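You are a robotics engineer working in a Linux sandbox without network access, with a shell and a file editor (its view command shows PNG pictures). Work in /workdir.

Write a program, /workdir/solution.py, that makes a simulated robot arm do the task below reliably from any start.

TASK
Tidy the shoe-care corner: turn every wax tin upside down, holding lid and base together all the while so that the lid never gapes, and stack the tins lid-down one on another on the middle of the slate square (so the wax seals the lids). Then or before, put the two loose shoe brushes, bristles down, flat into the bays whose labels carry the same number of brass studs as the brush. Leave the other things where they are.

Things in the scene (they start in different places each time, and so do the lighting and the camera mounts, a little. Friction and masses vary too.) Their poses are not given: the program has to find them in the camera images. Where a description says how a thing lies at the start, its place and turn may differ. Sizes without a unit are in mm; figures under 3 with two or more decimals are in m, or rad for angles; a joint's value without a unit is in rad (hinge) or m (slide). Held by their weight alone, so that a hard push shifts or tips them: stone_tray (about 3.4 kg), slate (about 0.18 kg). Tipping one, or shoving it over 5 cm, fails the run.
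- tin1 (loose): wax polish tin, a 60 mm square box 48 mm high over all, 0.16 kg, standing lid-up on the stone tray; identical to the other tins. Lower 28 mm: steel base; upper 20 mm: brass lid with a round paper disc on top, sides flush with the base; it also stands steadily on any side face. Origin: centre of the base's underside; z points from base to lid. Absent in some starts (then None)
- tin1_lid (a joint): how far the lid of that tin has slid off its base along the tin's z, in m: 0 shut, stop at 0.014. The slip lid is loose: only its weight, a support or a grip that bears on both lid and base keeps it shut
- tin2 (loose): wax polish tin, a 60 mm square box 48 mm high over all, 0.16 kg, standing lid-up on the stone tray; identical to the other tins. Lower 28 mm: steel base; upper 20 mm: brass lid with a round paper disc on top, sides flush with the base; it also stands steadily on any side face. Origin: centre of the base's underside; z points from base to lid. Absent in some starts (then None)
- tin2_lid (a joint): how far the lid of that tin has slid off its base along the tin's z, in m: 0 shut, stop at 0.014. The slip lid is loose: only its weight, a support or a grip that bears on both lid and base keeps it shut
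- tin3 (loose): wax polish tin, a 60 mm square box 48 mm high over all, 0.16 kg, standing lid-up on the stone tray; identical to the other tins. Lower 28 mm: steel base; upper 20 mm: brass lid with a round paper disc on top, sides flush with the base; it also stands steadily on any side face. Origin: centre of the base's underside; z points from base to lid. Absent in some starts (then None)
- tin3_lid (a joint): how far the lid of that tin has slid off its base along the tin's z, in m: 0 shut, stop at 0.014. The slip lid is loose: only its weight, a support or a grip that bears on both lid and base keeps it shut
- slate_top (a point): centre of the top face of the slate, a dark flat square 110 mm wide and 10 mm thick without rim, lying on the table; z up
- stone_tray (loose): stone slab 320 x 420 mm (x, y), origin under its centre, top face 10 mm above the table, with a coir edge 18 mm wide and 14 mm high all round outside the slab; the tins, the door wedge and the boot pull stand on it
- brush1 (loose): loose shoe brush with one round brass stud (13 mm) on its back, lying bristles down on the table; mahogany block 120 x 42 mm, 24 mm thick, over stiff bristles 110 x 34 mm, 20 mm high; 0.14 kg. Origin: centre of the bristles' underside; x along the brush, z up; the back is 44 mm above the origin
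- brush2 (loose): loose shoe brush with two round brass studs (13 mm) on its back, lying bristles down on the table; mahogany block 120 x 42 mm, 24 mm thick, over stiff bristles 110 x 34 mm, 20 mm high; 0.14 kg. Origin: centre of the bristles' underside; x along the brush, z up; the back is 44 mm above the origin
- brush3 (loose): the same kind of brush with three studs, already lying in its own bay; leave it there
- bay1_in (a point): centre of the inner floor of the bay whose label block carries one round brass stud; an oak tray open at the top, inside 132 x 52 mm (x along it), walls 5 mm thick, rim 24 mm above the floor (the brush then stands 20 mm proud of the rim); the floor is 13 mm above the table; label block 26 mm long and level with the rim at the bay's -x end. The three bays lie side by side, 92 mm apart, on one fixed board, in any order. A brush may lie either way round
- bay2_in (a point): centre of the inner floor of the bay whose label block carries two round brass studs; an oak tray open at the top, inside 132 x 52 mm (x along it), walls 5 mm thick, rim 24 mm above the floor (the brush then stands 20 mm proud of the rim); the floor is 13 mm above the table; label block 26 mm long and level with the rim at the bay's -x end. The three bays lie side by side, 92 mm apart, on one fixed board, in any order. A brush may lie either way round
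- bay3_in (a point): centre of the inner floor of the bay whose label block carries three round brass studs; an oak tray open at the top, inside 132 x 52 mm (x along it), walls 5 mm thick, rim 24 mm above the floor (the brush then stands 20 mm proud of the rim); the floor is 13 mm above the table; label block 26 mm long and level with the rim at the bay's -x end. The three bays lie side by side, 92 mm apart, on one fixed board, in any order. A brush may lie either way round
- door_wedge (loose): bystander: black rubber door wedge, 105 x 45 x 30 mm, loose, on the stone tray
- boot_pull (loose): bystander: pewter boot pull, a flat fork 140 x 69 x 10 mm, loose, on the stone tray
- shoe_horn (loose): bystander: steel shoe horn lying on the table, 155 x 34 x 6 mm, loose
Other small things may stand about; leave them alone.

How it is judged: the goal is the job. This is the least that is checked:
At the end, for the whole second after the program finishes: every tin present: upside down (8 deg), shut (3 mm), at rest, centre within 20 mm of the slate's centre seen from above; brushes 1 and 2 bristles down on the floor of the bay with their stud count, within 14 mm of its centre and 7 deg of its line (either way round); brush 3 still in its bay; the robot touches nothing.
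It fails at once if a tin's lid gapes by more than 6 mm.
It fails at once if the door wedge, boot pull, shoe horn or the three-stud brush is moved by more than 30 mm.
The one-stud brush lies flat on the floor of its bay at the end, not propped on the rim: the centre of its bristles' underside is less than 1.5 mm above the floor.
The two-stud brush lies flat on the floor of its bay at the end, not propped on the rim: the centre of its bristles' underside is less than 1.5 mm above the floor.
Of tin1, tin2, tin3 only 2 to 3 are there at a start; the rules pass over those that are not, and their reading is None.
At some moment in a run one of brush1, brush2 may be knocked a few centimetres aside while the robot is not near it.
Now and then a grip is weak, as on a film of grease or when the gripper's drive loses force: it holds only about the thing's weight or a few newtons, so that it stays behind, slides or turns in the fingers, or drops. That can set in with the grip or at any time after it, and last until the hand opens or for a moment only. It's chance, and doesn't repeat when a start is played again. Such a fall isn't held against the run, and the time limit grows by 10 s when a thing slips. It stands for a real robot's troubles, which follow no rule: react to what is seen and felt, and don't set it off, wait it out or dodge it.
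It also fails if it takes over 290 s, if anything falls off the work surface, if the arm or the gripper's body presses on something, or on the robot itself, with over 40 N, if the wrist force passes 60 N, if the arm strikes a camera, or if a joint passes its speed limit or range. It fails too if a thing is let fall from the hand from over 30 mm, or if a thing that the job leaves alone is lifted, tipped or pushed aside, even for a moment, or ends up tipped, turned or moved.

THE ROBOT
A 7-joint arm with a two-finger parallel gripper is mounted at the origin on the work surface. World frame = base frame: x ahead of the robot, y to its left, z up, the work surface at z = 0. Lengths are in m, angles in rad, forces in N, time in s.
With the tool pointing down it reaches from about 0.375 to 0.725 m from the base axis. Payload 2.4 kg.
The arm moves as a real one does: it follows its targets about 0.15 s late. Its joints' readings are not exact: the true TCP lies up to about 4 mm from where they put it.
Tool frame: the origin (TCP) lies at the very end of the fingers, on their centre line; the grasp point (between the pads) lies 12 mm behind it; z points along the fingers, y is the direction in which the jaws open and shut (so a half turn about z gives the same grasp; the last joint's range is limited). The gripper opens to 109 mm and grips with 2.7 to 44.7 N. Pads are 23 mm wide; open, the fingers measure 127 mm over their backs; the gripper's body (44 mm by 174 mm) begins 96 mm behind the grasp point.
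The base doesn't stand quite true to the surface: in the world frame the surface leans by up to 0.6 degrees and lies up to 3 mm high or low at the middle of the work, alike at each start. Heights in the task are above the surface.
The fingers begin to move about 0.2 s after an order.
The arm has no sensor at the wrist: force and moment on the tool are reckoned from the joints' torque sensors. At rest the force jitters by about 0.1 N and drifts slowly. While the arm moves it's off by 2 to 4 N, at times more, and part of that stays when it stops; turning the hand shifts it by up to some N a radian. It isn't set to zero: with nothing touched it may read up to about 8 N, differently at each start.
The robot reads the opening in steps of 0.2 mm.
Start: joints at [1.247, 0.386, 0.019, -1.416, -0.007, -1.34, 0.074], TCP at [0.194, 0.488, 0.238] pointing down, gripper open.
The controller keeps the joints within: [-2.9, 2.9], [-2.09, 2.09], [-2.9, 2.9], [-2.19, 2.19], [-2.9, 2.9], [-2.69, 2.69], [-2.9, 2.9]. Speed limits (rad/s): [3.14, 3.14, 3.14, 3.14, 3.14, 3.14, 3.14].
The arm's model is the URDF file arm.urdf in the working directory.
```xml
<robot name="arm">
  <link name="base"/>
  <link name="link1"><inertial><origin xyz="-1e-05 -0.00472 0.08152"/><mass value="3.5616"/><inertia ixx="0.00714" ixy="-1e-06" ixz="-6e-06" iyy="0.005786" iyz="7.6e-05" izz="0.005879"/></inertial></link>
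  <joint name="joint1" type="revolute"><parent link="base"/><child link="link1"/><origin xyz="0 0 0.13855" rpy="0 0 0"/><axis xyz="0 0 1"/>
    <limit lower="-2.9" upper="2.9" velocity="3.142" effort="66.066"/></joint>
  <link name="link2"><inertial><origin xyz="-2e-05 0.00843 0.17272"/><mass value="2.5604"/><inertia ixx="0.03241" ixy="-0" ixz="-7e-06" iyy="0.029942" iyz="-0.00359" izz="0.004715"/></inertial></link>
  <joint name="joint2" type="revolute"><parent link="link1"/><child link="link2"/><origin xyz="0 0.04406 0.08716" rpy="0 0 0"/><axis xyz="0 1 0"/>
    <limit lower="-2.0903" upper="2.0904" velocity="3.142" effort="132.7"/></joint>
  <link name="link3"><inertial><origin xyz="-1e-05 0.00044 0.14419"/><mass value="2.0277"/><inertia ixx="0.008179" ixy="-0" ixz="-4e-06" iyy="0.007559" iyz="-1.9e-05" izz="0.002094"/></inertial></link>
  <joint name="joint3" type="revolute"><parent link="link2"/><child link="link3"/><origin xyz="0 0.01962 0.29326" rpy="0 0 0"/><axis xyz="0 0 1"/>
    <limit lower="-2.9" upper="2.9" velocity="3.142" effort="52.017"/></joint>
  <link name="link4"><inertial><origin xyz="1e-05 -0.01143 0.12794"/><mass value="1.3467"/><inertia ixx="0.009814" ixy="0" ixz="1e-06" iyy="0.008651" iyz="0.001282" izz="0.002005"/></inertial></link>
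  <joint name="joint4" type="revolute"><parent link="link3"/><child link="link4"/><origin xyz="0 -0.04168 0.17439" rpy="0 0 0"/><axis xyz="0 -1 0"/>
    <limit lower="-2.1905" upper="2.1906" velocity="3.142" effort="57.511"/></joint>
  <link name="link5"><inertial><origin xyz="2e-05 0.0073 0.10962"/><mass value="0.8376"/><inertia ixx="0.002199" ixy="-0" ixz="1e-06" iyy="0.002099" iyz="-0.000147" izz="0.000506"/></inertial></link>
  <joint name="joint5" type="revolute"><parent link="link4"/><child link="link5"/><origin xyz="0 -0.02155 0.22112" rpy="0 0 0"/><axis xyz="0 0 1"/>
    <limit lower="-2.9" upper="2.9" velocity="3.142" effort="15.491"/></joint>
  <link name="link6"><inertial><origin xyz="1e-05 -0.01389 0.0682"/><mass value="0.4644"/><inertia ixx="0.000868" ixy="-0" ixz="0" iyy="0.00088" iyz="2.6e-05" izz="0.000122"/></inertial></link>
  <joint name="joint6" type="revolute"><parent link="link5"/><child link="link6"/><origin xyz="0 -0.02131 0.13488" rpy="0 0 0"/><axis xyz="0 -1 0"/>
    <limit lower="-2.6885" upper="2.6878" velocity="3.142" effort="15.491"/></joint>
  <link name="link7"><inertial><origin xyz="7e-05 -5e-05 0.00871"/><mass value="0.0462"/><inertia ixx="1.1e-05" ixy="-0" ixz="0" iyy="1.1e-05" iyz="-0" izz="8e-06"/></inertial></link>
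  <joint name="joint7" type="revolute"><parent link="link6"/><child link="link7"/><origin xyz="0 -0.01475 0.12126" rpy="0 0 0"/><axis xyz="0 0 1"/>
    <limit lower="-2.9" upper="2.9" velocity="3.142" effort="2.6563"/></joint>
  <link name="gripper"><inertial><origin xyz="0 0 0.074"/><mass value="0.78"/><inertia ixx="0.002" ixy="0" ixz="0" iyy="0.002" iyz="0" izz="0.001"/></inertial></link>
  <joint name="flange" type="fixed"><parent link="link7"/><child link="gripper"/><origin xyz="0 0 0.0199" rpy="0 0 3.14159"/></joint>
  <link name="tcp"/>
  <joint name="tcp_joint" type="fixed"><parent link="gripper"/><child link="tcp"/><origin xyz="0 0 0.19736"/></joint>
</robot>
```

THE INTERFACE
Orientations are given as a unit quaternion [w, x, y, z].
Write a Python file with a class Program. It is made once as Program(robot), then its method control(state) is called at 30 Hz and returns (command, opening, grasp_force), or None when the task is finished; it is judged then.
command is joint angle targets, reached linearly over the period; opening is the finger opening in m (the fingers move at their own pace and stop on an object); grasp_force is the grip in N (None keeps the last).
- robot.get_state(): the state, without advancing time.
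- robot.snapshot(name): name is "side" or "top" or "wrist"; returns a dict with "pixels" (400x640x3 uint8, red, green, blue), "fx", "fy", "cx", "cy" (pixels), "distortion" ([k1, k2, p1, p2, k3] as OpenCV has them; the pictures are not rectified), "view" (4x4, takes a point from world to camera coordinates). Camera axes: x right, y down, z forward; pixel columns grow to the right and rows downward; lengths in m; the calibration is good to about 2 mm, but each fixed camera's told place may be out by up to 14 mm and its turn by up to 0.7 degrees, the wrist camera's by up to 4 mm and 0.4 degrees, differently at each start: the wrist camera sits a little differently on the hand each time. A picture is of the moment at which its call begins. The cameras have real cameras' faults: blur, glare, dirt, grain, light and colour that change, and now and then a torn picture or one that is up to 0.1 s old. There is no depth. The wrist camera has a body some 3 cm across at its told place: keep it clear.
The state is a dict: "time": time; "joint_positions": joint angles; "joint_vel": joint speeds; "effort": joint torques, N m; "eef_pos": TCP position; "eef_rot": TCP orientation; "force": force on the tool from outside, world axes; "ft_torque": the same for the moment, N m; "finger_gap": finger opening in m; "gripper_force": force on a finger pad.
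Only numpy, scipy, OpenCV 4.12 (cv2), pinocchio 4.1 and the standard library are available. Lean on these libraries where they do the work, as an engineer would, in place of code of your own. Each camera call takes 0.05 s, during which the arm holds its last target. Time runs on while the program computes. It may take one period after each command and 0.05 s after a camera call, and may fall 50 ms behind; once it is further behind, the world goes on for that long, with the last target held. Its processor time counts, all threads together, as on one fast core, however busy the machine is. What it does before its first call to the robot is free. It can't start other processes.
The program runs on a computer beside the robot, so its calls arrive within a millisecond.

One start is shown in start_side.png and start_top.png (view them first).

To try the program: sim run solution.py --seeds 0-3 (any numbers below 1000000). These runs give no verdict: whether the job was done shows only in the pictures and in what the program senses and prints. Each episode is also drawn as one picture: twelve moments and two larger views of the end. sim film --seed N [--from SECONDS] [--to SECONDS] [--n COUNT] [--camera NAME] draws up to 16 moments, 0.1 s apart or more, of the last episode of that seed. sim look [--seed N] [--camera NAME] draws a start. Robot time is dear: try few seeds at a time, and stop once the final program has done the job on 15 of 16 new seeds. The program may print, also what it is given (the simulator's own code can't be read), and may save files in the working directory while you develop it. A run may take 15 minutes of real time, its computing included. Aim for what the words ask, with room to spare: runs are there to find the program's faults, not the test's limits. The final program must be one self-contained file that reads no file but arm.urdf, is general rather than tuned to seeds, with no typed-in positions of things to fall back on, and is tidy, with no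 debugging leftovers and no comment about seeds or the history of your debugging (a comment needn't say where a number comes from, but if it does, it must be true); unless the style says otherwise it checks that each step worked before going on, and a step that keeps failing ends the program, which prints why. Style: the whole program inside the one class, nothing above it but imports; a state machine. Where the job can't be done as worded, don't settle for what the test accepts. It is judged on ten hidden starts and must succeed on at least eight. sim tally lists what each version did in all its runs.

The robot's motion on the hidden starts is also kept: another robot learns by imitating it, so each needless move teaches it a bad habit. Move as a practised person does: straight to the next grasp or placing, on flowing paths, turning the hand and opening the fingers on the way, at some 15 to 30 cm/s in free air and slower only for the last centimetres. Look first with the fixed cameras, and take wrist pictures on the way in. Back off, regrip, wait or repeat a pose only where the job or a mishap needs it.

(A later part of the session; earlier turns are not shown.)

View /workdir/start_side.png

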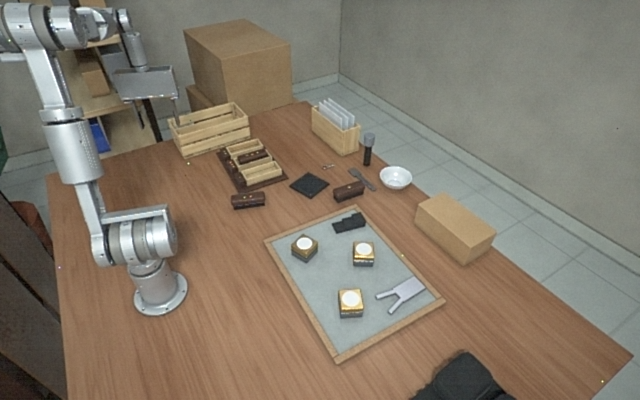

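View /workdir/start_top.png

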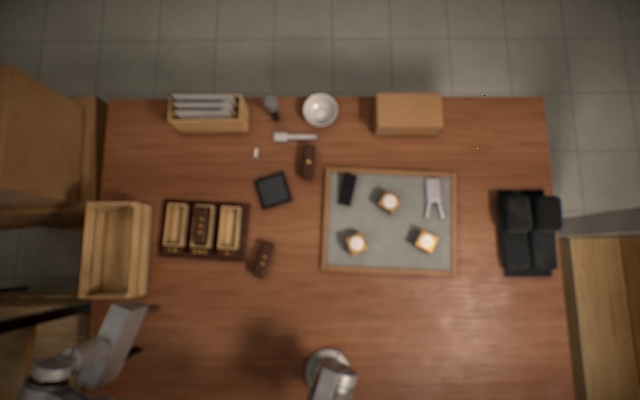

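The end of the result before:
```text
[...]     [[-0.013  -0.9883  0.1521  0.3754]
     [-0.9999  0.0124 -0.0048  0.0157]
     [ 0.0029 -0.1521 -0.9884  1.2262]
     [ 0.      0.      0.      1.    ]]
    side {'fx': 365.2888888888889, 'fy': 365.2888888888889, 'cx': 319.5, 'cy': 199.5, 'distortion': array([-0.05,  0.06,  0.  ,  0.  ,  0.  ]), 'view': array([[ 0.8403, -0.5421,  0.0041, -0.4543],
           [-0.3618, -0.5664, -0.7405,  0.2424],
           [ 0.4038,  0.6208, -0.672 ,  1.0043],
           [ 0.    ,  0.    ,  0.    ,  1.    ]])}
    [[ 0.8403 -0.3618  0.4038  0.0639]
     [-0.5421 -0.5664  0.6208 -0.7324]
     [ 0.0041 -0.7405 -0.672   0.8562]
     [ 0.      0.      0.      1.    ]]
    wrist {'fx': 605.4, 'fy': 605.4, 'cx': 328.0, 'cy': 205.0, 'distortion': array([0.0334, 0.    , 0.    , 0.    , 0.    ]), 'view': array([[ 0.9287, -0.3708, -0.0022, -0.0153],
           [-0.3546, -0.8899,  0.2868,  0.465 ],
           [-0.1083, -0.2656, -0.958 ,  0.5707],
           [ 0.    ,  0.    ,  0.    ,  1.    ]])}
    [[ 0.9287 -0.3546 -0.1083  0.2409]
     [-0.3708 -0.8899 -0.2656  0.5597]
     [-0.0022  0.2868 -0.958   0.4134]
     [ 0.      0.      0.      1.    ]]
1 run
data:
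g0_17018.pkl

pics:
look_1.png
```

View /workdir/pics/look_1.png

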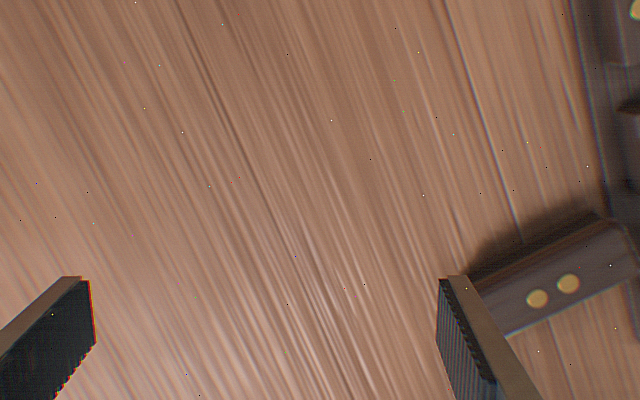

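```bash
cd /workdir; sed -i '/print/d' grab.py; sed -i "/for n in ('top','side','wrist'):$/{x;s/^/x/;/xx/{x;d};x}" grab.py; cat grab.py; for s in 1 2 3 4 5 6 7 8 9 10 11; do sim run grab.py --seeds $s | head -1; done; ls data
cat > mont.py <<'E'
import pickle,glob,cv2,numpy as np
fs=sorted(glob.glob('data/g*.pkl'),key=lambda f:int(f[6:].split('_')[0]))
for cam in('top','side'):
  for k in range(0,len(fs),6):
    ims=[pickle.load(open(f,'rb'))[cam][0]['pixels'][:,:,::-1] for f in fs[k:k+6]]
    cv2.imwrite(f'pics/m_{cam}{k}.png',np.vstack([np.hstack(ims[i:i+2]) for i in (0,2,4)]))
E
python3 mont.py
```

```text
import numpy as np, pickle, time, os
class Program:
    def __init__(s, robot):
        s.r=robot
    def control(s, st):
        d={'state':st}
        for n in ('top','side','wrist'):
            d[n]=[s.r.snapshot(n) for i in range(3)]
        os.makedirs('data',exist_ok=True)
        k=len(os.listdir('data'))
        pickle.dump(d,open('data/g%d_%d.pkl'%(k,int(abs(d['top'][0]['view'][0,3])*1e6)),'wb'))
        return None
seed 1: ran (1.75 s)
seed 2: ran (1.75 s)
seed 3: ran (1.75 s)
seed 4: ran (1.75 s)
seed 5: ran (1.75 s)
seed 6: ran (1.75 s)
seed 7: ran (1.75 s)
seed 8: ran (1.75 s)
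seed 9: ran (1.75 s)
seed 10: ran (1.75 s)
seed 11: ran (1.75 s)
g0_17018.pkl
g10_3007.pkl
g11_34855.pkl
g1_45493.pkl
g2_4811.pkl
g3_17776.pkl
g4_28409.pkl
g5_24228.pkl
g6_3155.pkl
g7_15741.pkl
g8_13966.pkl
g9_37641.pkl
```

View /workdir/pics/m_top0.png

View /workdir/pics/m_top6.png

View /workdir/pics/m_side0.png

View /workdir/pics/m_side6.png

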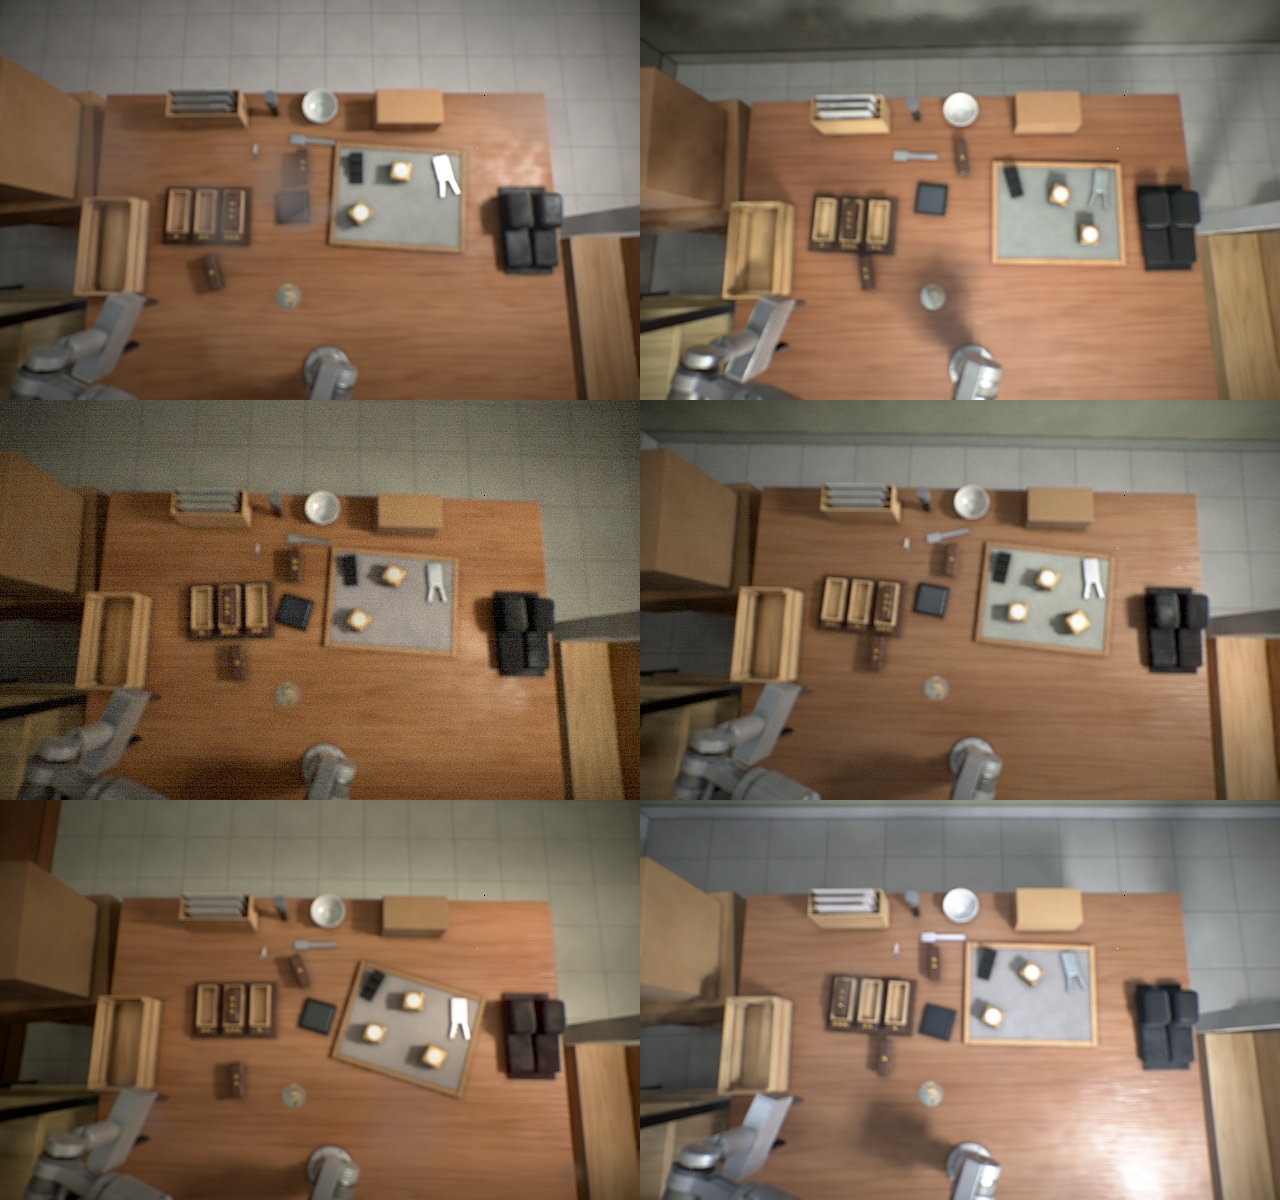

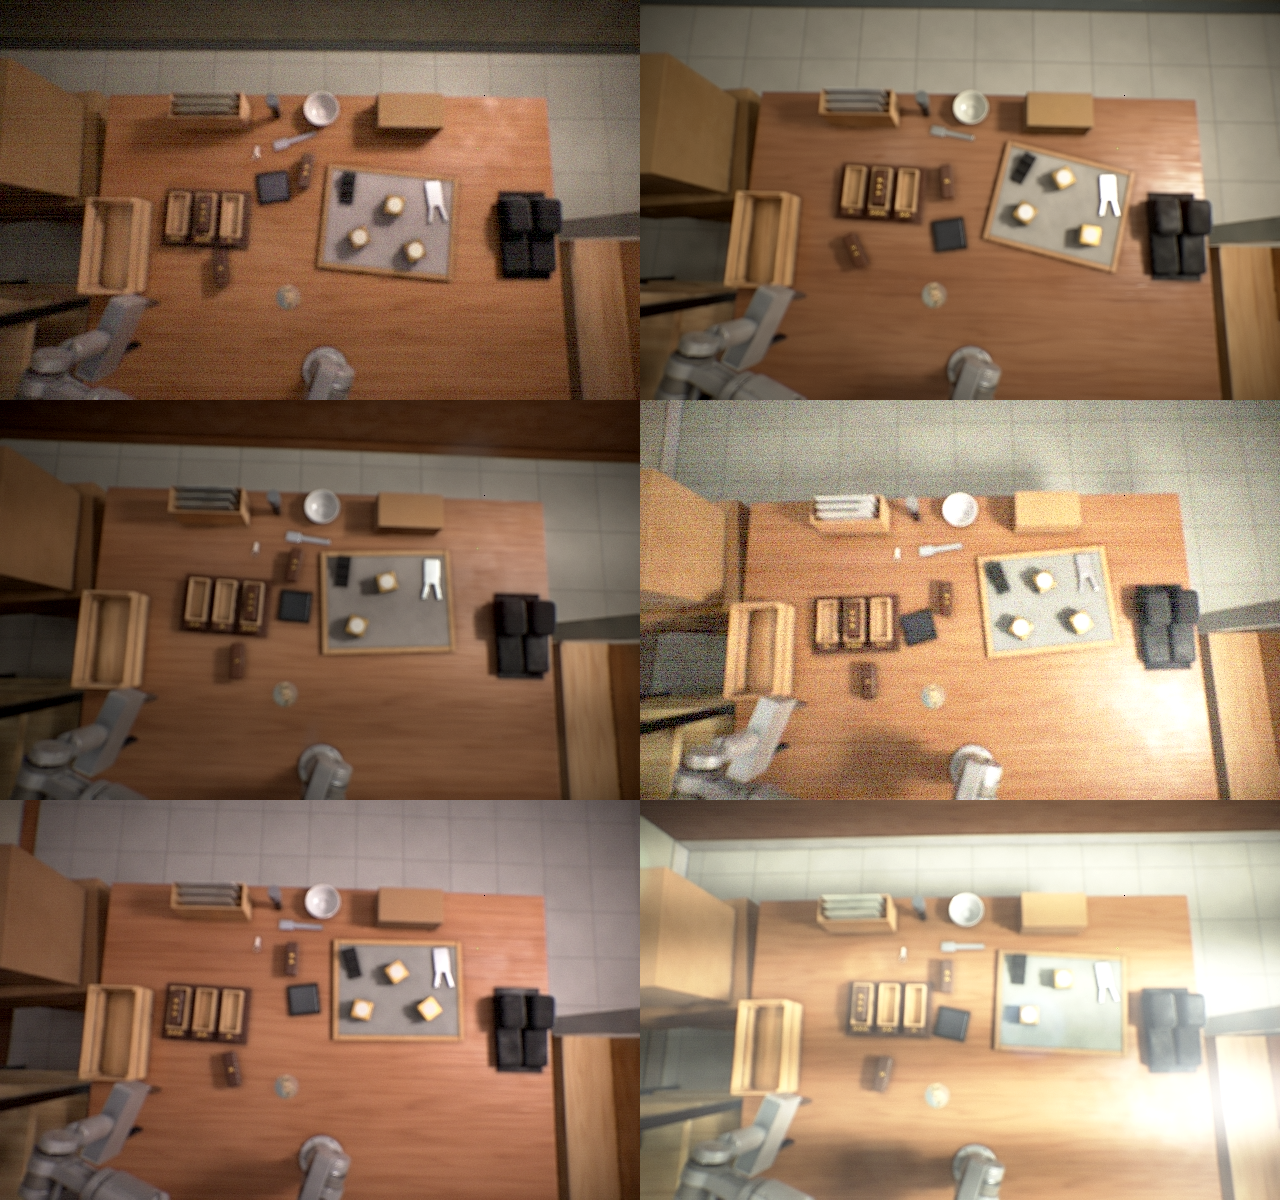

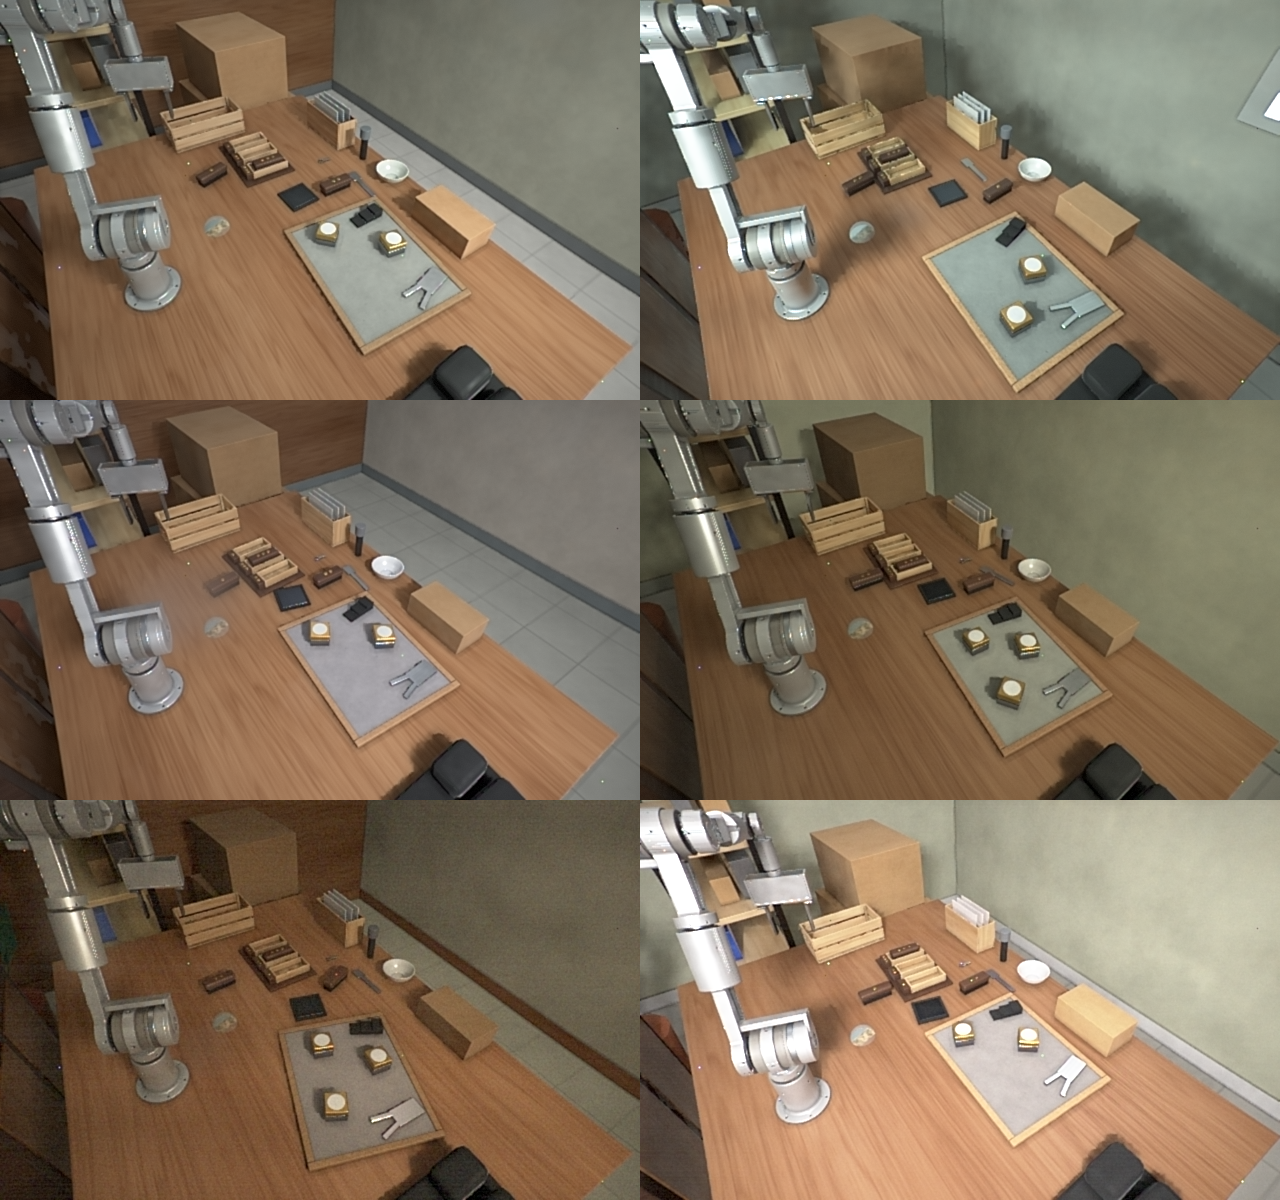

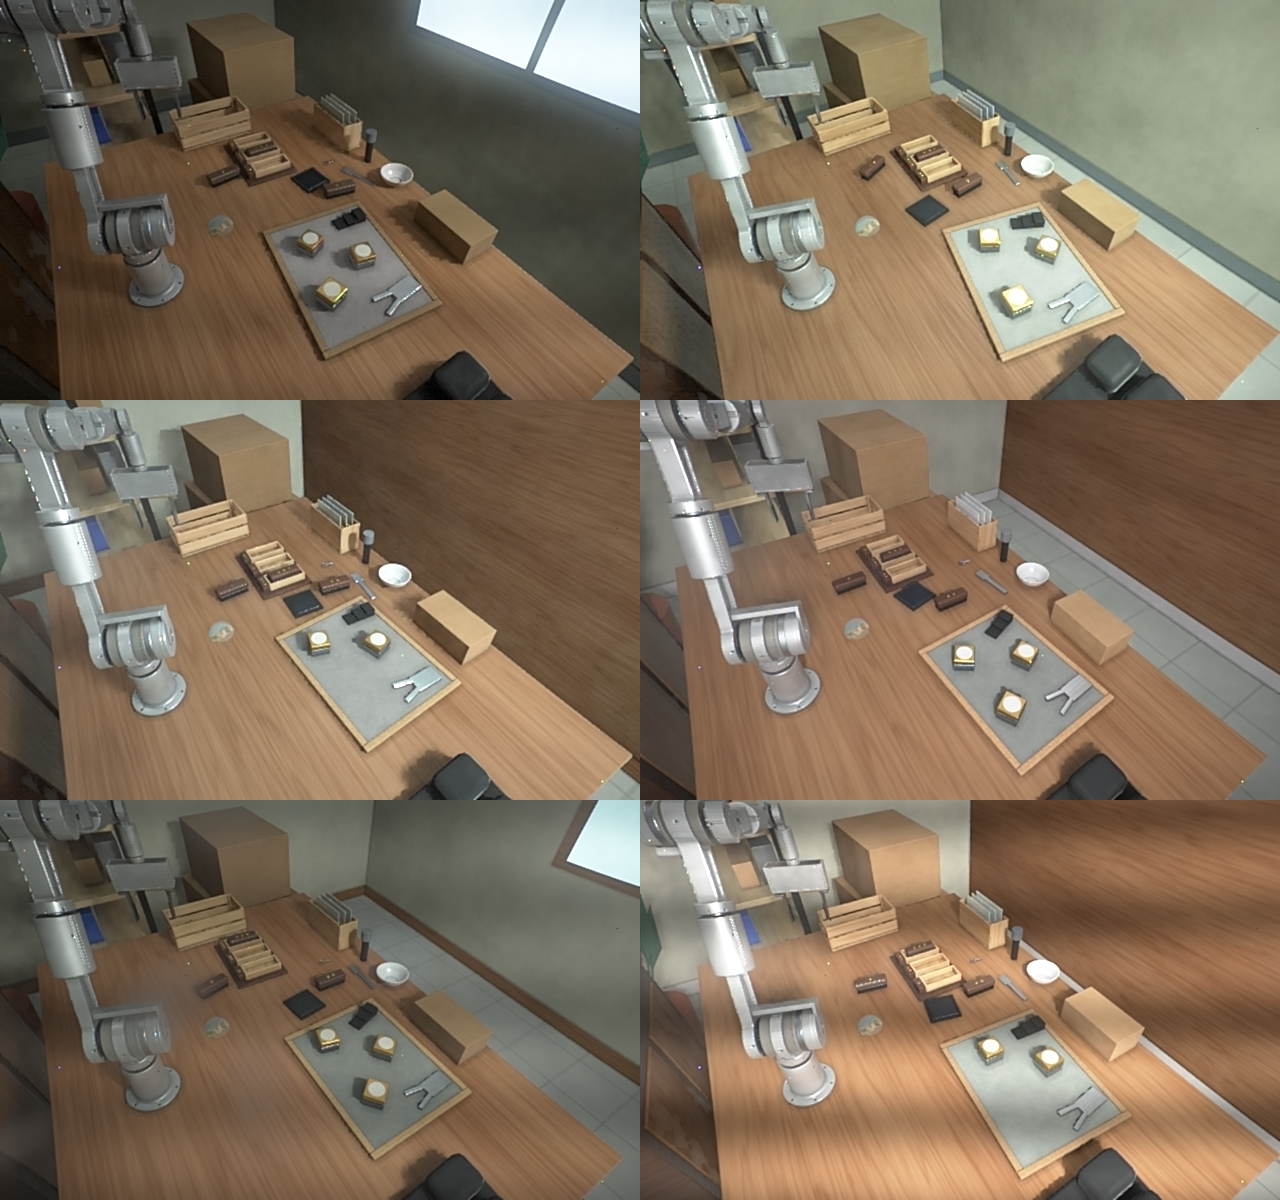

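```bash
cd /workdir; cat > util.py <<'E'
import pickle,glob,cv2,numpy as np
np.set_printoptions(precision=4,suppress=True,linewidth=160)
def starts():
    return [pickle.load(open(f,'rb')) for f in sorted(glob.glob('data/g*.pkl'),key=lambda f:int(f[6:].split('_')[0]))]
def proj(s,P):
    c=P@s['view'][:3,:3].T+s['view'][:3,3]
    x,y=c[...,0]/c[...,2],c[...,1]/c[...,2]; r=x*x+y*y;k1,k2,p1,p2,k3=s['distortion']
    g=1+r*(k1+r*(k2+r*k3))
    return np.stack([s['fx']*(x*g+2*p1*x*y+p2*(r+2*x*x))+s['cx'],s['fy']*(y*g+p1*(r+2*y*y)+2*p2*x*y)+s['cy']],-1)
def bird(s,z,res=.001,x=(.25,.8),y=(-.55,.6),img=None):
    X,Y=np.meshgrid(np.arange(x[1],x[0],-res),np.arange(y[1],y[0],-res),indexing='ij')
    uv=proj(s,np.stack([X,Y,X*0+z],-1)).astype('f')
    return cv2.remap(s['pixels'] if img is None else img,uv,None,cv2.INTER_CUBIC)
def mont(ims,cols,name):
    ims=list(ims)
    while len(ims)%cols: ims.append(ims[0]*0)
    cv2.imwrite('pics/'+name+'.png',np.vstack([np.hstack(ims[i:i+cols]) for i in range(0,len(ims),cols)])[:,:,::-1])
E
python3 -c "
from util import *
S=starts()
ims=[]
for k in (3,9):
  for c in('top','side'):
    ims.append(bird(S[k][c][0],.04,.0008,y=(-.4,.55),img=np.mean([s['pixels'] for s in S[k][c]],0).astype('u1')))
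mont(ims[:2],1,'a')
mont([s['wrist'][0]['pixels'] for s in S],3,'b')
from scipy.spatial.transform import Rotation as R
for s in S:
  T=np.eye(4);T[:3,:3]=R.from_quat(s['state']['eef_rot'],scalar_first=True).as_matrix();T[:3,3]=s['state']['eef_pos']
  C=np.linalg.inv(T)@np.linalg.inv(s['wrist'][0]['view']);print(C[:3,3],C[:3,2],C[:3,0],np.linalg.inv(s['top'][0]['view'])[:3,3],s['state']['joint_positions'])
"
```

View /workdir/pics/a.png

View /workdir/pics/b.png

```text
[ 0.0844  0.0172 -0.1763] [-0.2855  0.0014  0.9584] [ 0.0001  1.     -0.0014] [0.3754 0.0157 1.2262] [ 1.2447  0.3857  0.022  -1.4193 -0.0047 -1.3378  0.0754]
[ 0.0844  0.0172 -0.1763] [-0.2855  0.0014  0.9584] [ 0.0001  1.     -0.0014] [0.348  0.0293 1.2407] [ 1.2447  0.3857  0.022  -1.4193 -0.0047 -1.3378  0.0754]
[ 0.0844  0.0172 -0.1763] [-0.2855  0.0014  0.9584] [ 0.0001  1.     -0.0014] [0.3663 0.0424 1.255 ] [ 1.2447  0.3857  0.022  -1.4193 -0.0047 -1.3378  0.0754]
[ 0.0844  0.0172 -0.1763] [-0.2855  0.0014  0.9584] [ 0.0001  1.     -0.0014] [0.3784 0.0261 1.2543] [ 1.2447  0.3857  0.022  -1.4193 -0.0047 -1.3378  0.0754]
[ 0.0844  0.0172 -0.1763] [-0.2855  0.0014  0.9584] [ 0.0001  1.     -0.0014] [0.3507 0.015  1.2407] [ 1.2447  0.3857  0.022  -1.4193 -0.0047 -1.3378  0.0754]
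[ 0.0844  0.0172 -0.1763] [-0.2855  0.0014  0.9584] [ 0.0001  1.     -0.0014] [0.3621 0.0385 1.2307] [ 1.2447  0.3857  0.022  -1.4193 -0.0047 -1.3378  0.0754]
[ 0.0844  0.0172 -0.1763] [-0.2855  0.0014  0.9584] [ 0.0001  1.     -0.0014] [0.3857 0.0145 1.239 ] [ 1.2447  0.3857  0.022  -1.4193 -0.0047 -1.3378  0.0754]
[ 0.0844  0.0172 -0.1763] [-0.2855  0.0014  0.9584] [ 0.0001  1.     -0.0014] [0.3428 0.0156 1.2268] [ 1.2447  0.3857  0.022  -1.4193 -0.0047 -1.3378  0.0754]
[ 0.0844  0.0172 -0.1763] [-0.2855  0.0014  0.9584] [ 0.0001  1.     -0.0014] [0.3839 0.0313 1.2435] [ 1.2447  0.3857  0.022  -1.4193 -0.0047 -1.3378  0.0754]
[ 0.0844  0.0172 -0.1763] [-0.2855  0.0014  0.9584] [ 0.0001  1.     -0.0014] [0.3675 0.0304 1.2494] [ 1.2447  0.3857  0.022  -1.4193 -0.0047 -1.3378  0.0754]
[ 0.0844  0.0172 -0.1763] [-0.2855  0.0014  0.9584] [ 0.0001  1.     -0.0014] [0.3895 0.0122 1.2528] [ 1.2447  0.3857  0.022  -1.4193 -0.0047 -1.3378  0.0754]
[ 0.0844  0.0172 -0.1763] [-0.2855  0.0014  0.9584] [ 0.0001  1.     -0.0014] [0.3546 0.0184 1.2546] [ 1.2447  0.3857  0.022  -1.4193 -0.0047 -1.3378  0.0754]
```

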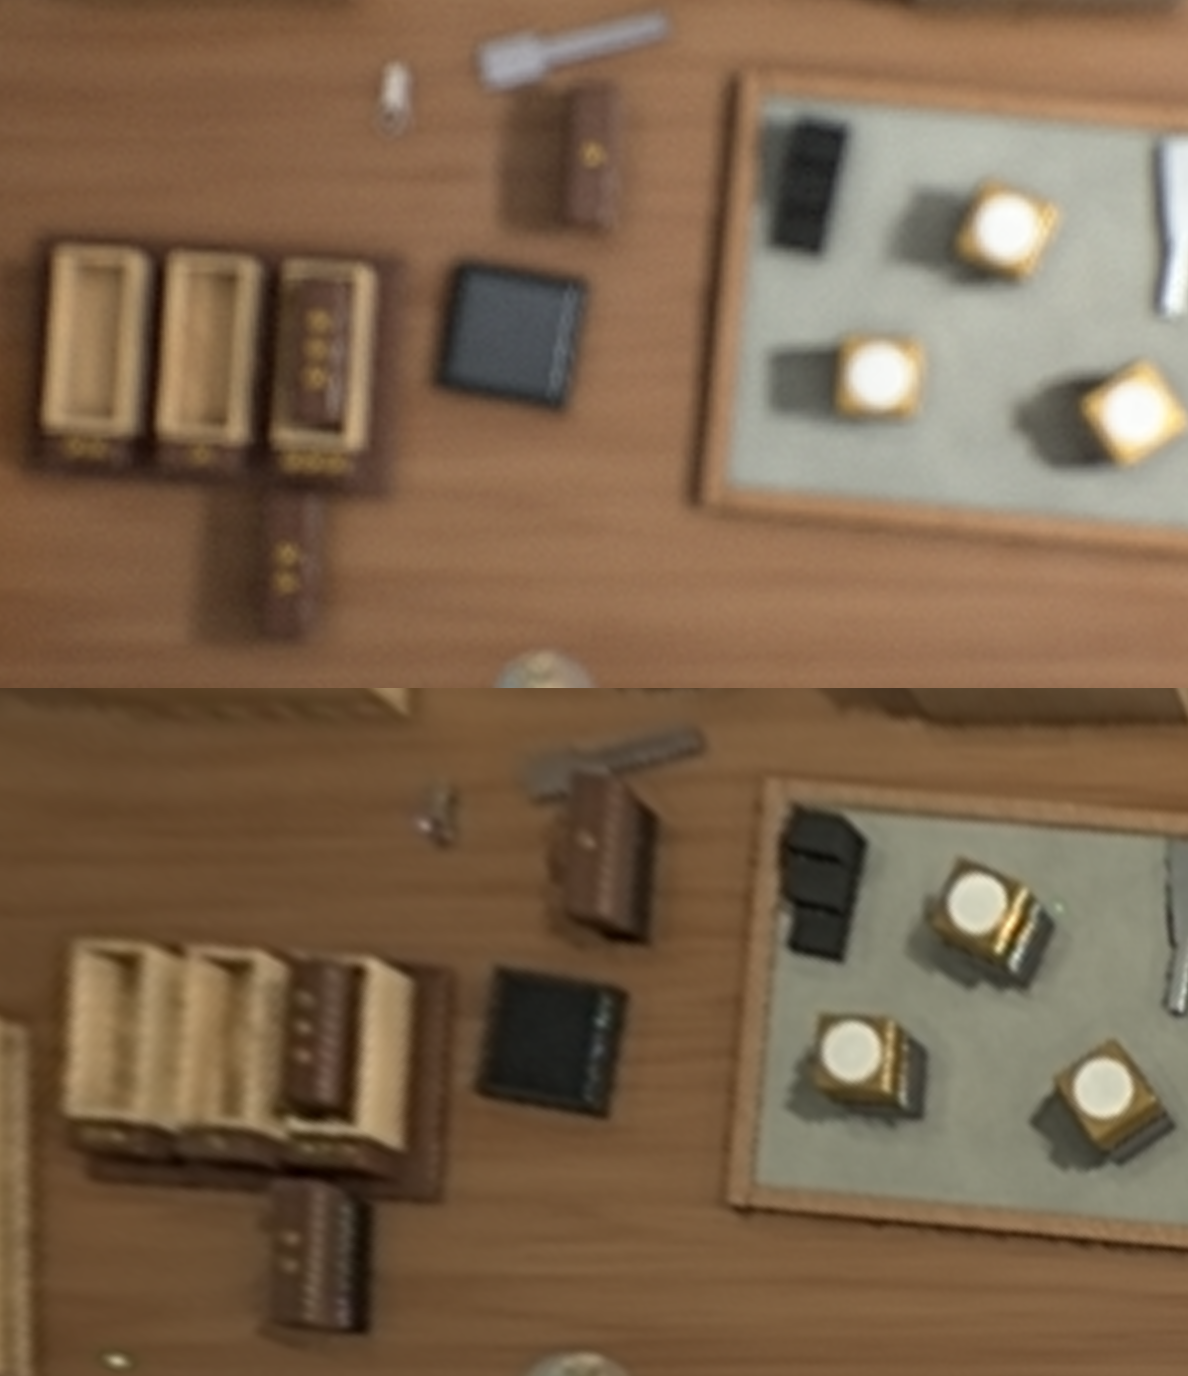

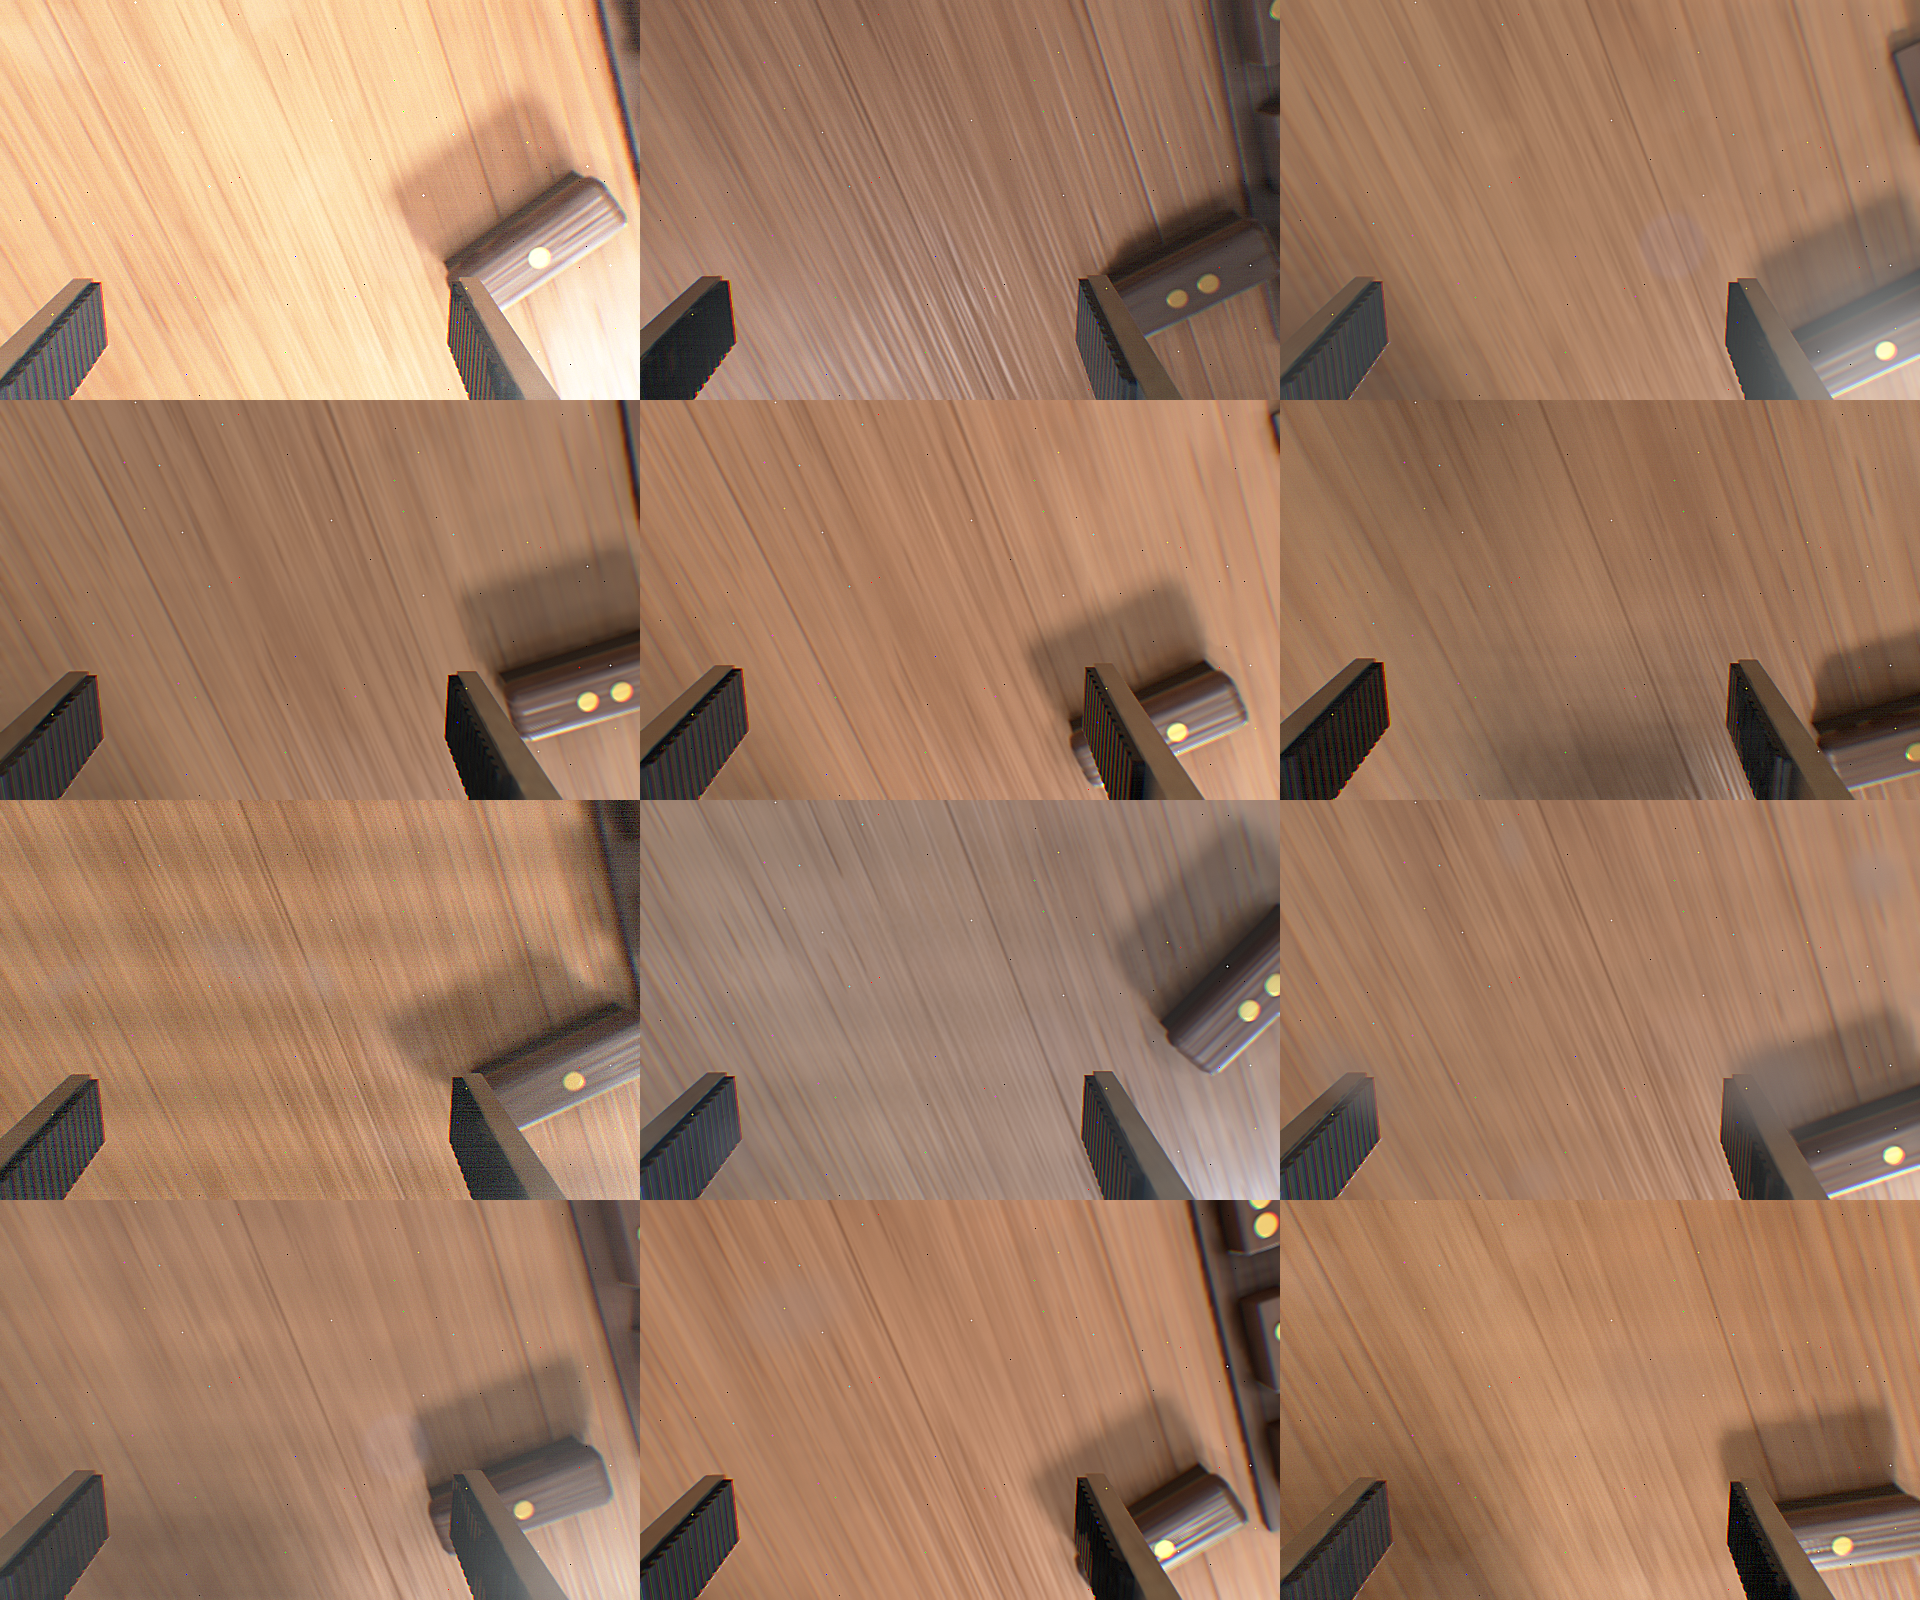

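```bash
cd /workdir; cat > e1.py <<'E'
from util import *
S=starts()
def feat(im):
    l=np.log(im.astype('f')+12)
    return np.dstack([l.mean(2),2*(l[...,0]-l[...,1]),2*(l[...,1]-l[...,2])])
ims=[]
for k in (0,2,6,9,11):
  for c in('top','side'):
    f=feat(bird(S[k][c][0],.04,.0025,x=(.22,.8),y=(-.55,.6),img=np.mean([s['pixels'] for s in S[k][c]],0).astype('f')).clip(0,255))
    f-=np.median(f,(0,1))
    for j in range(3): ims.append(np.repeat((128+f[...,j:j+1]*150).clip(0,255).astype('u1'),3,2))
mont(ims[:18],3,'a')
mont(ims[18:],3,'b')
E
python3 e1.py
```

View /workdir/pics/a.png

View /workdir/pics/b.png

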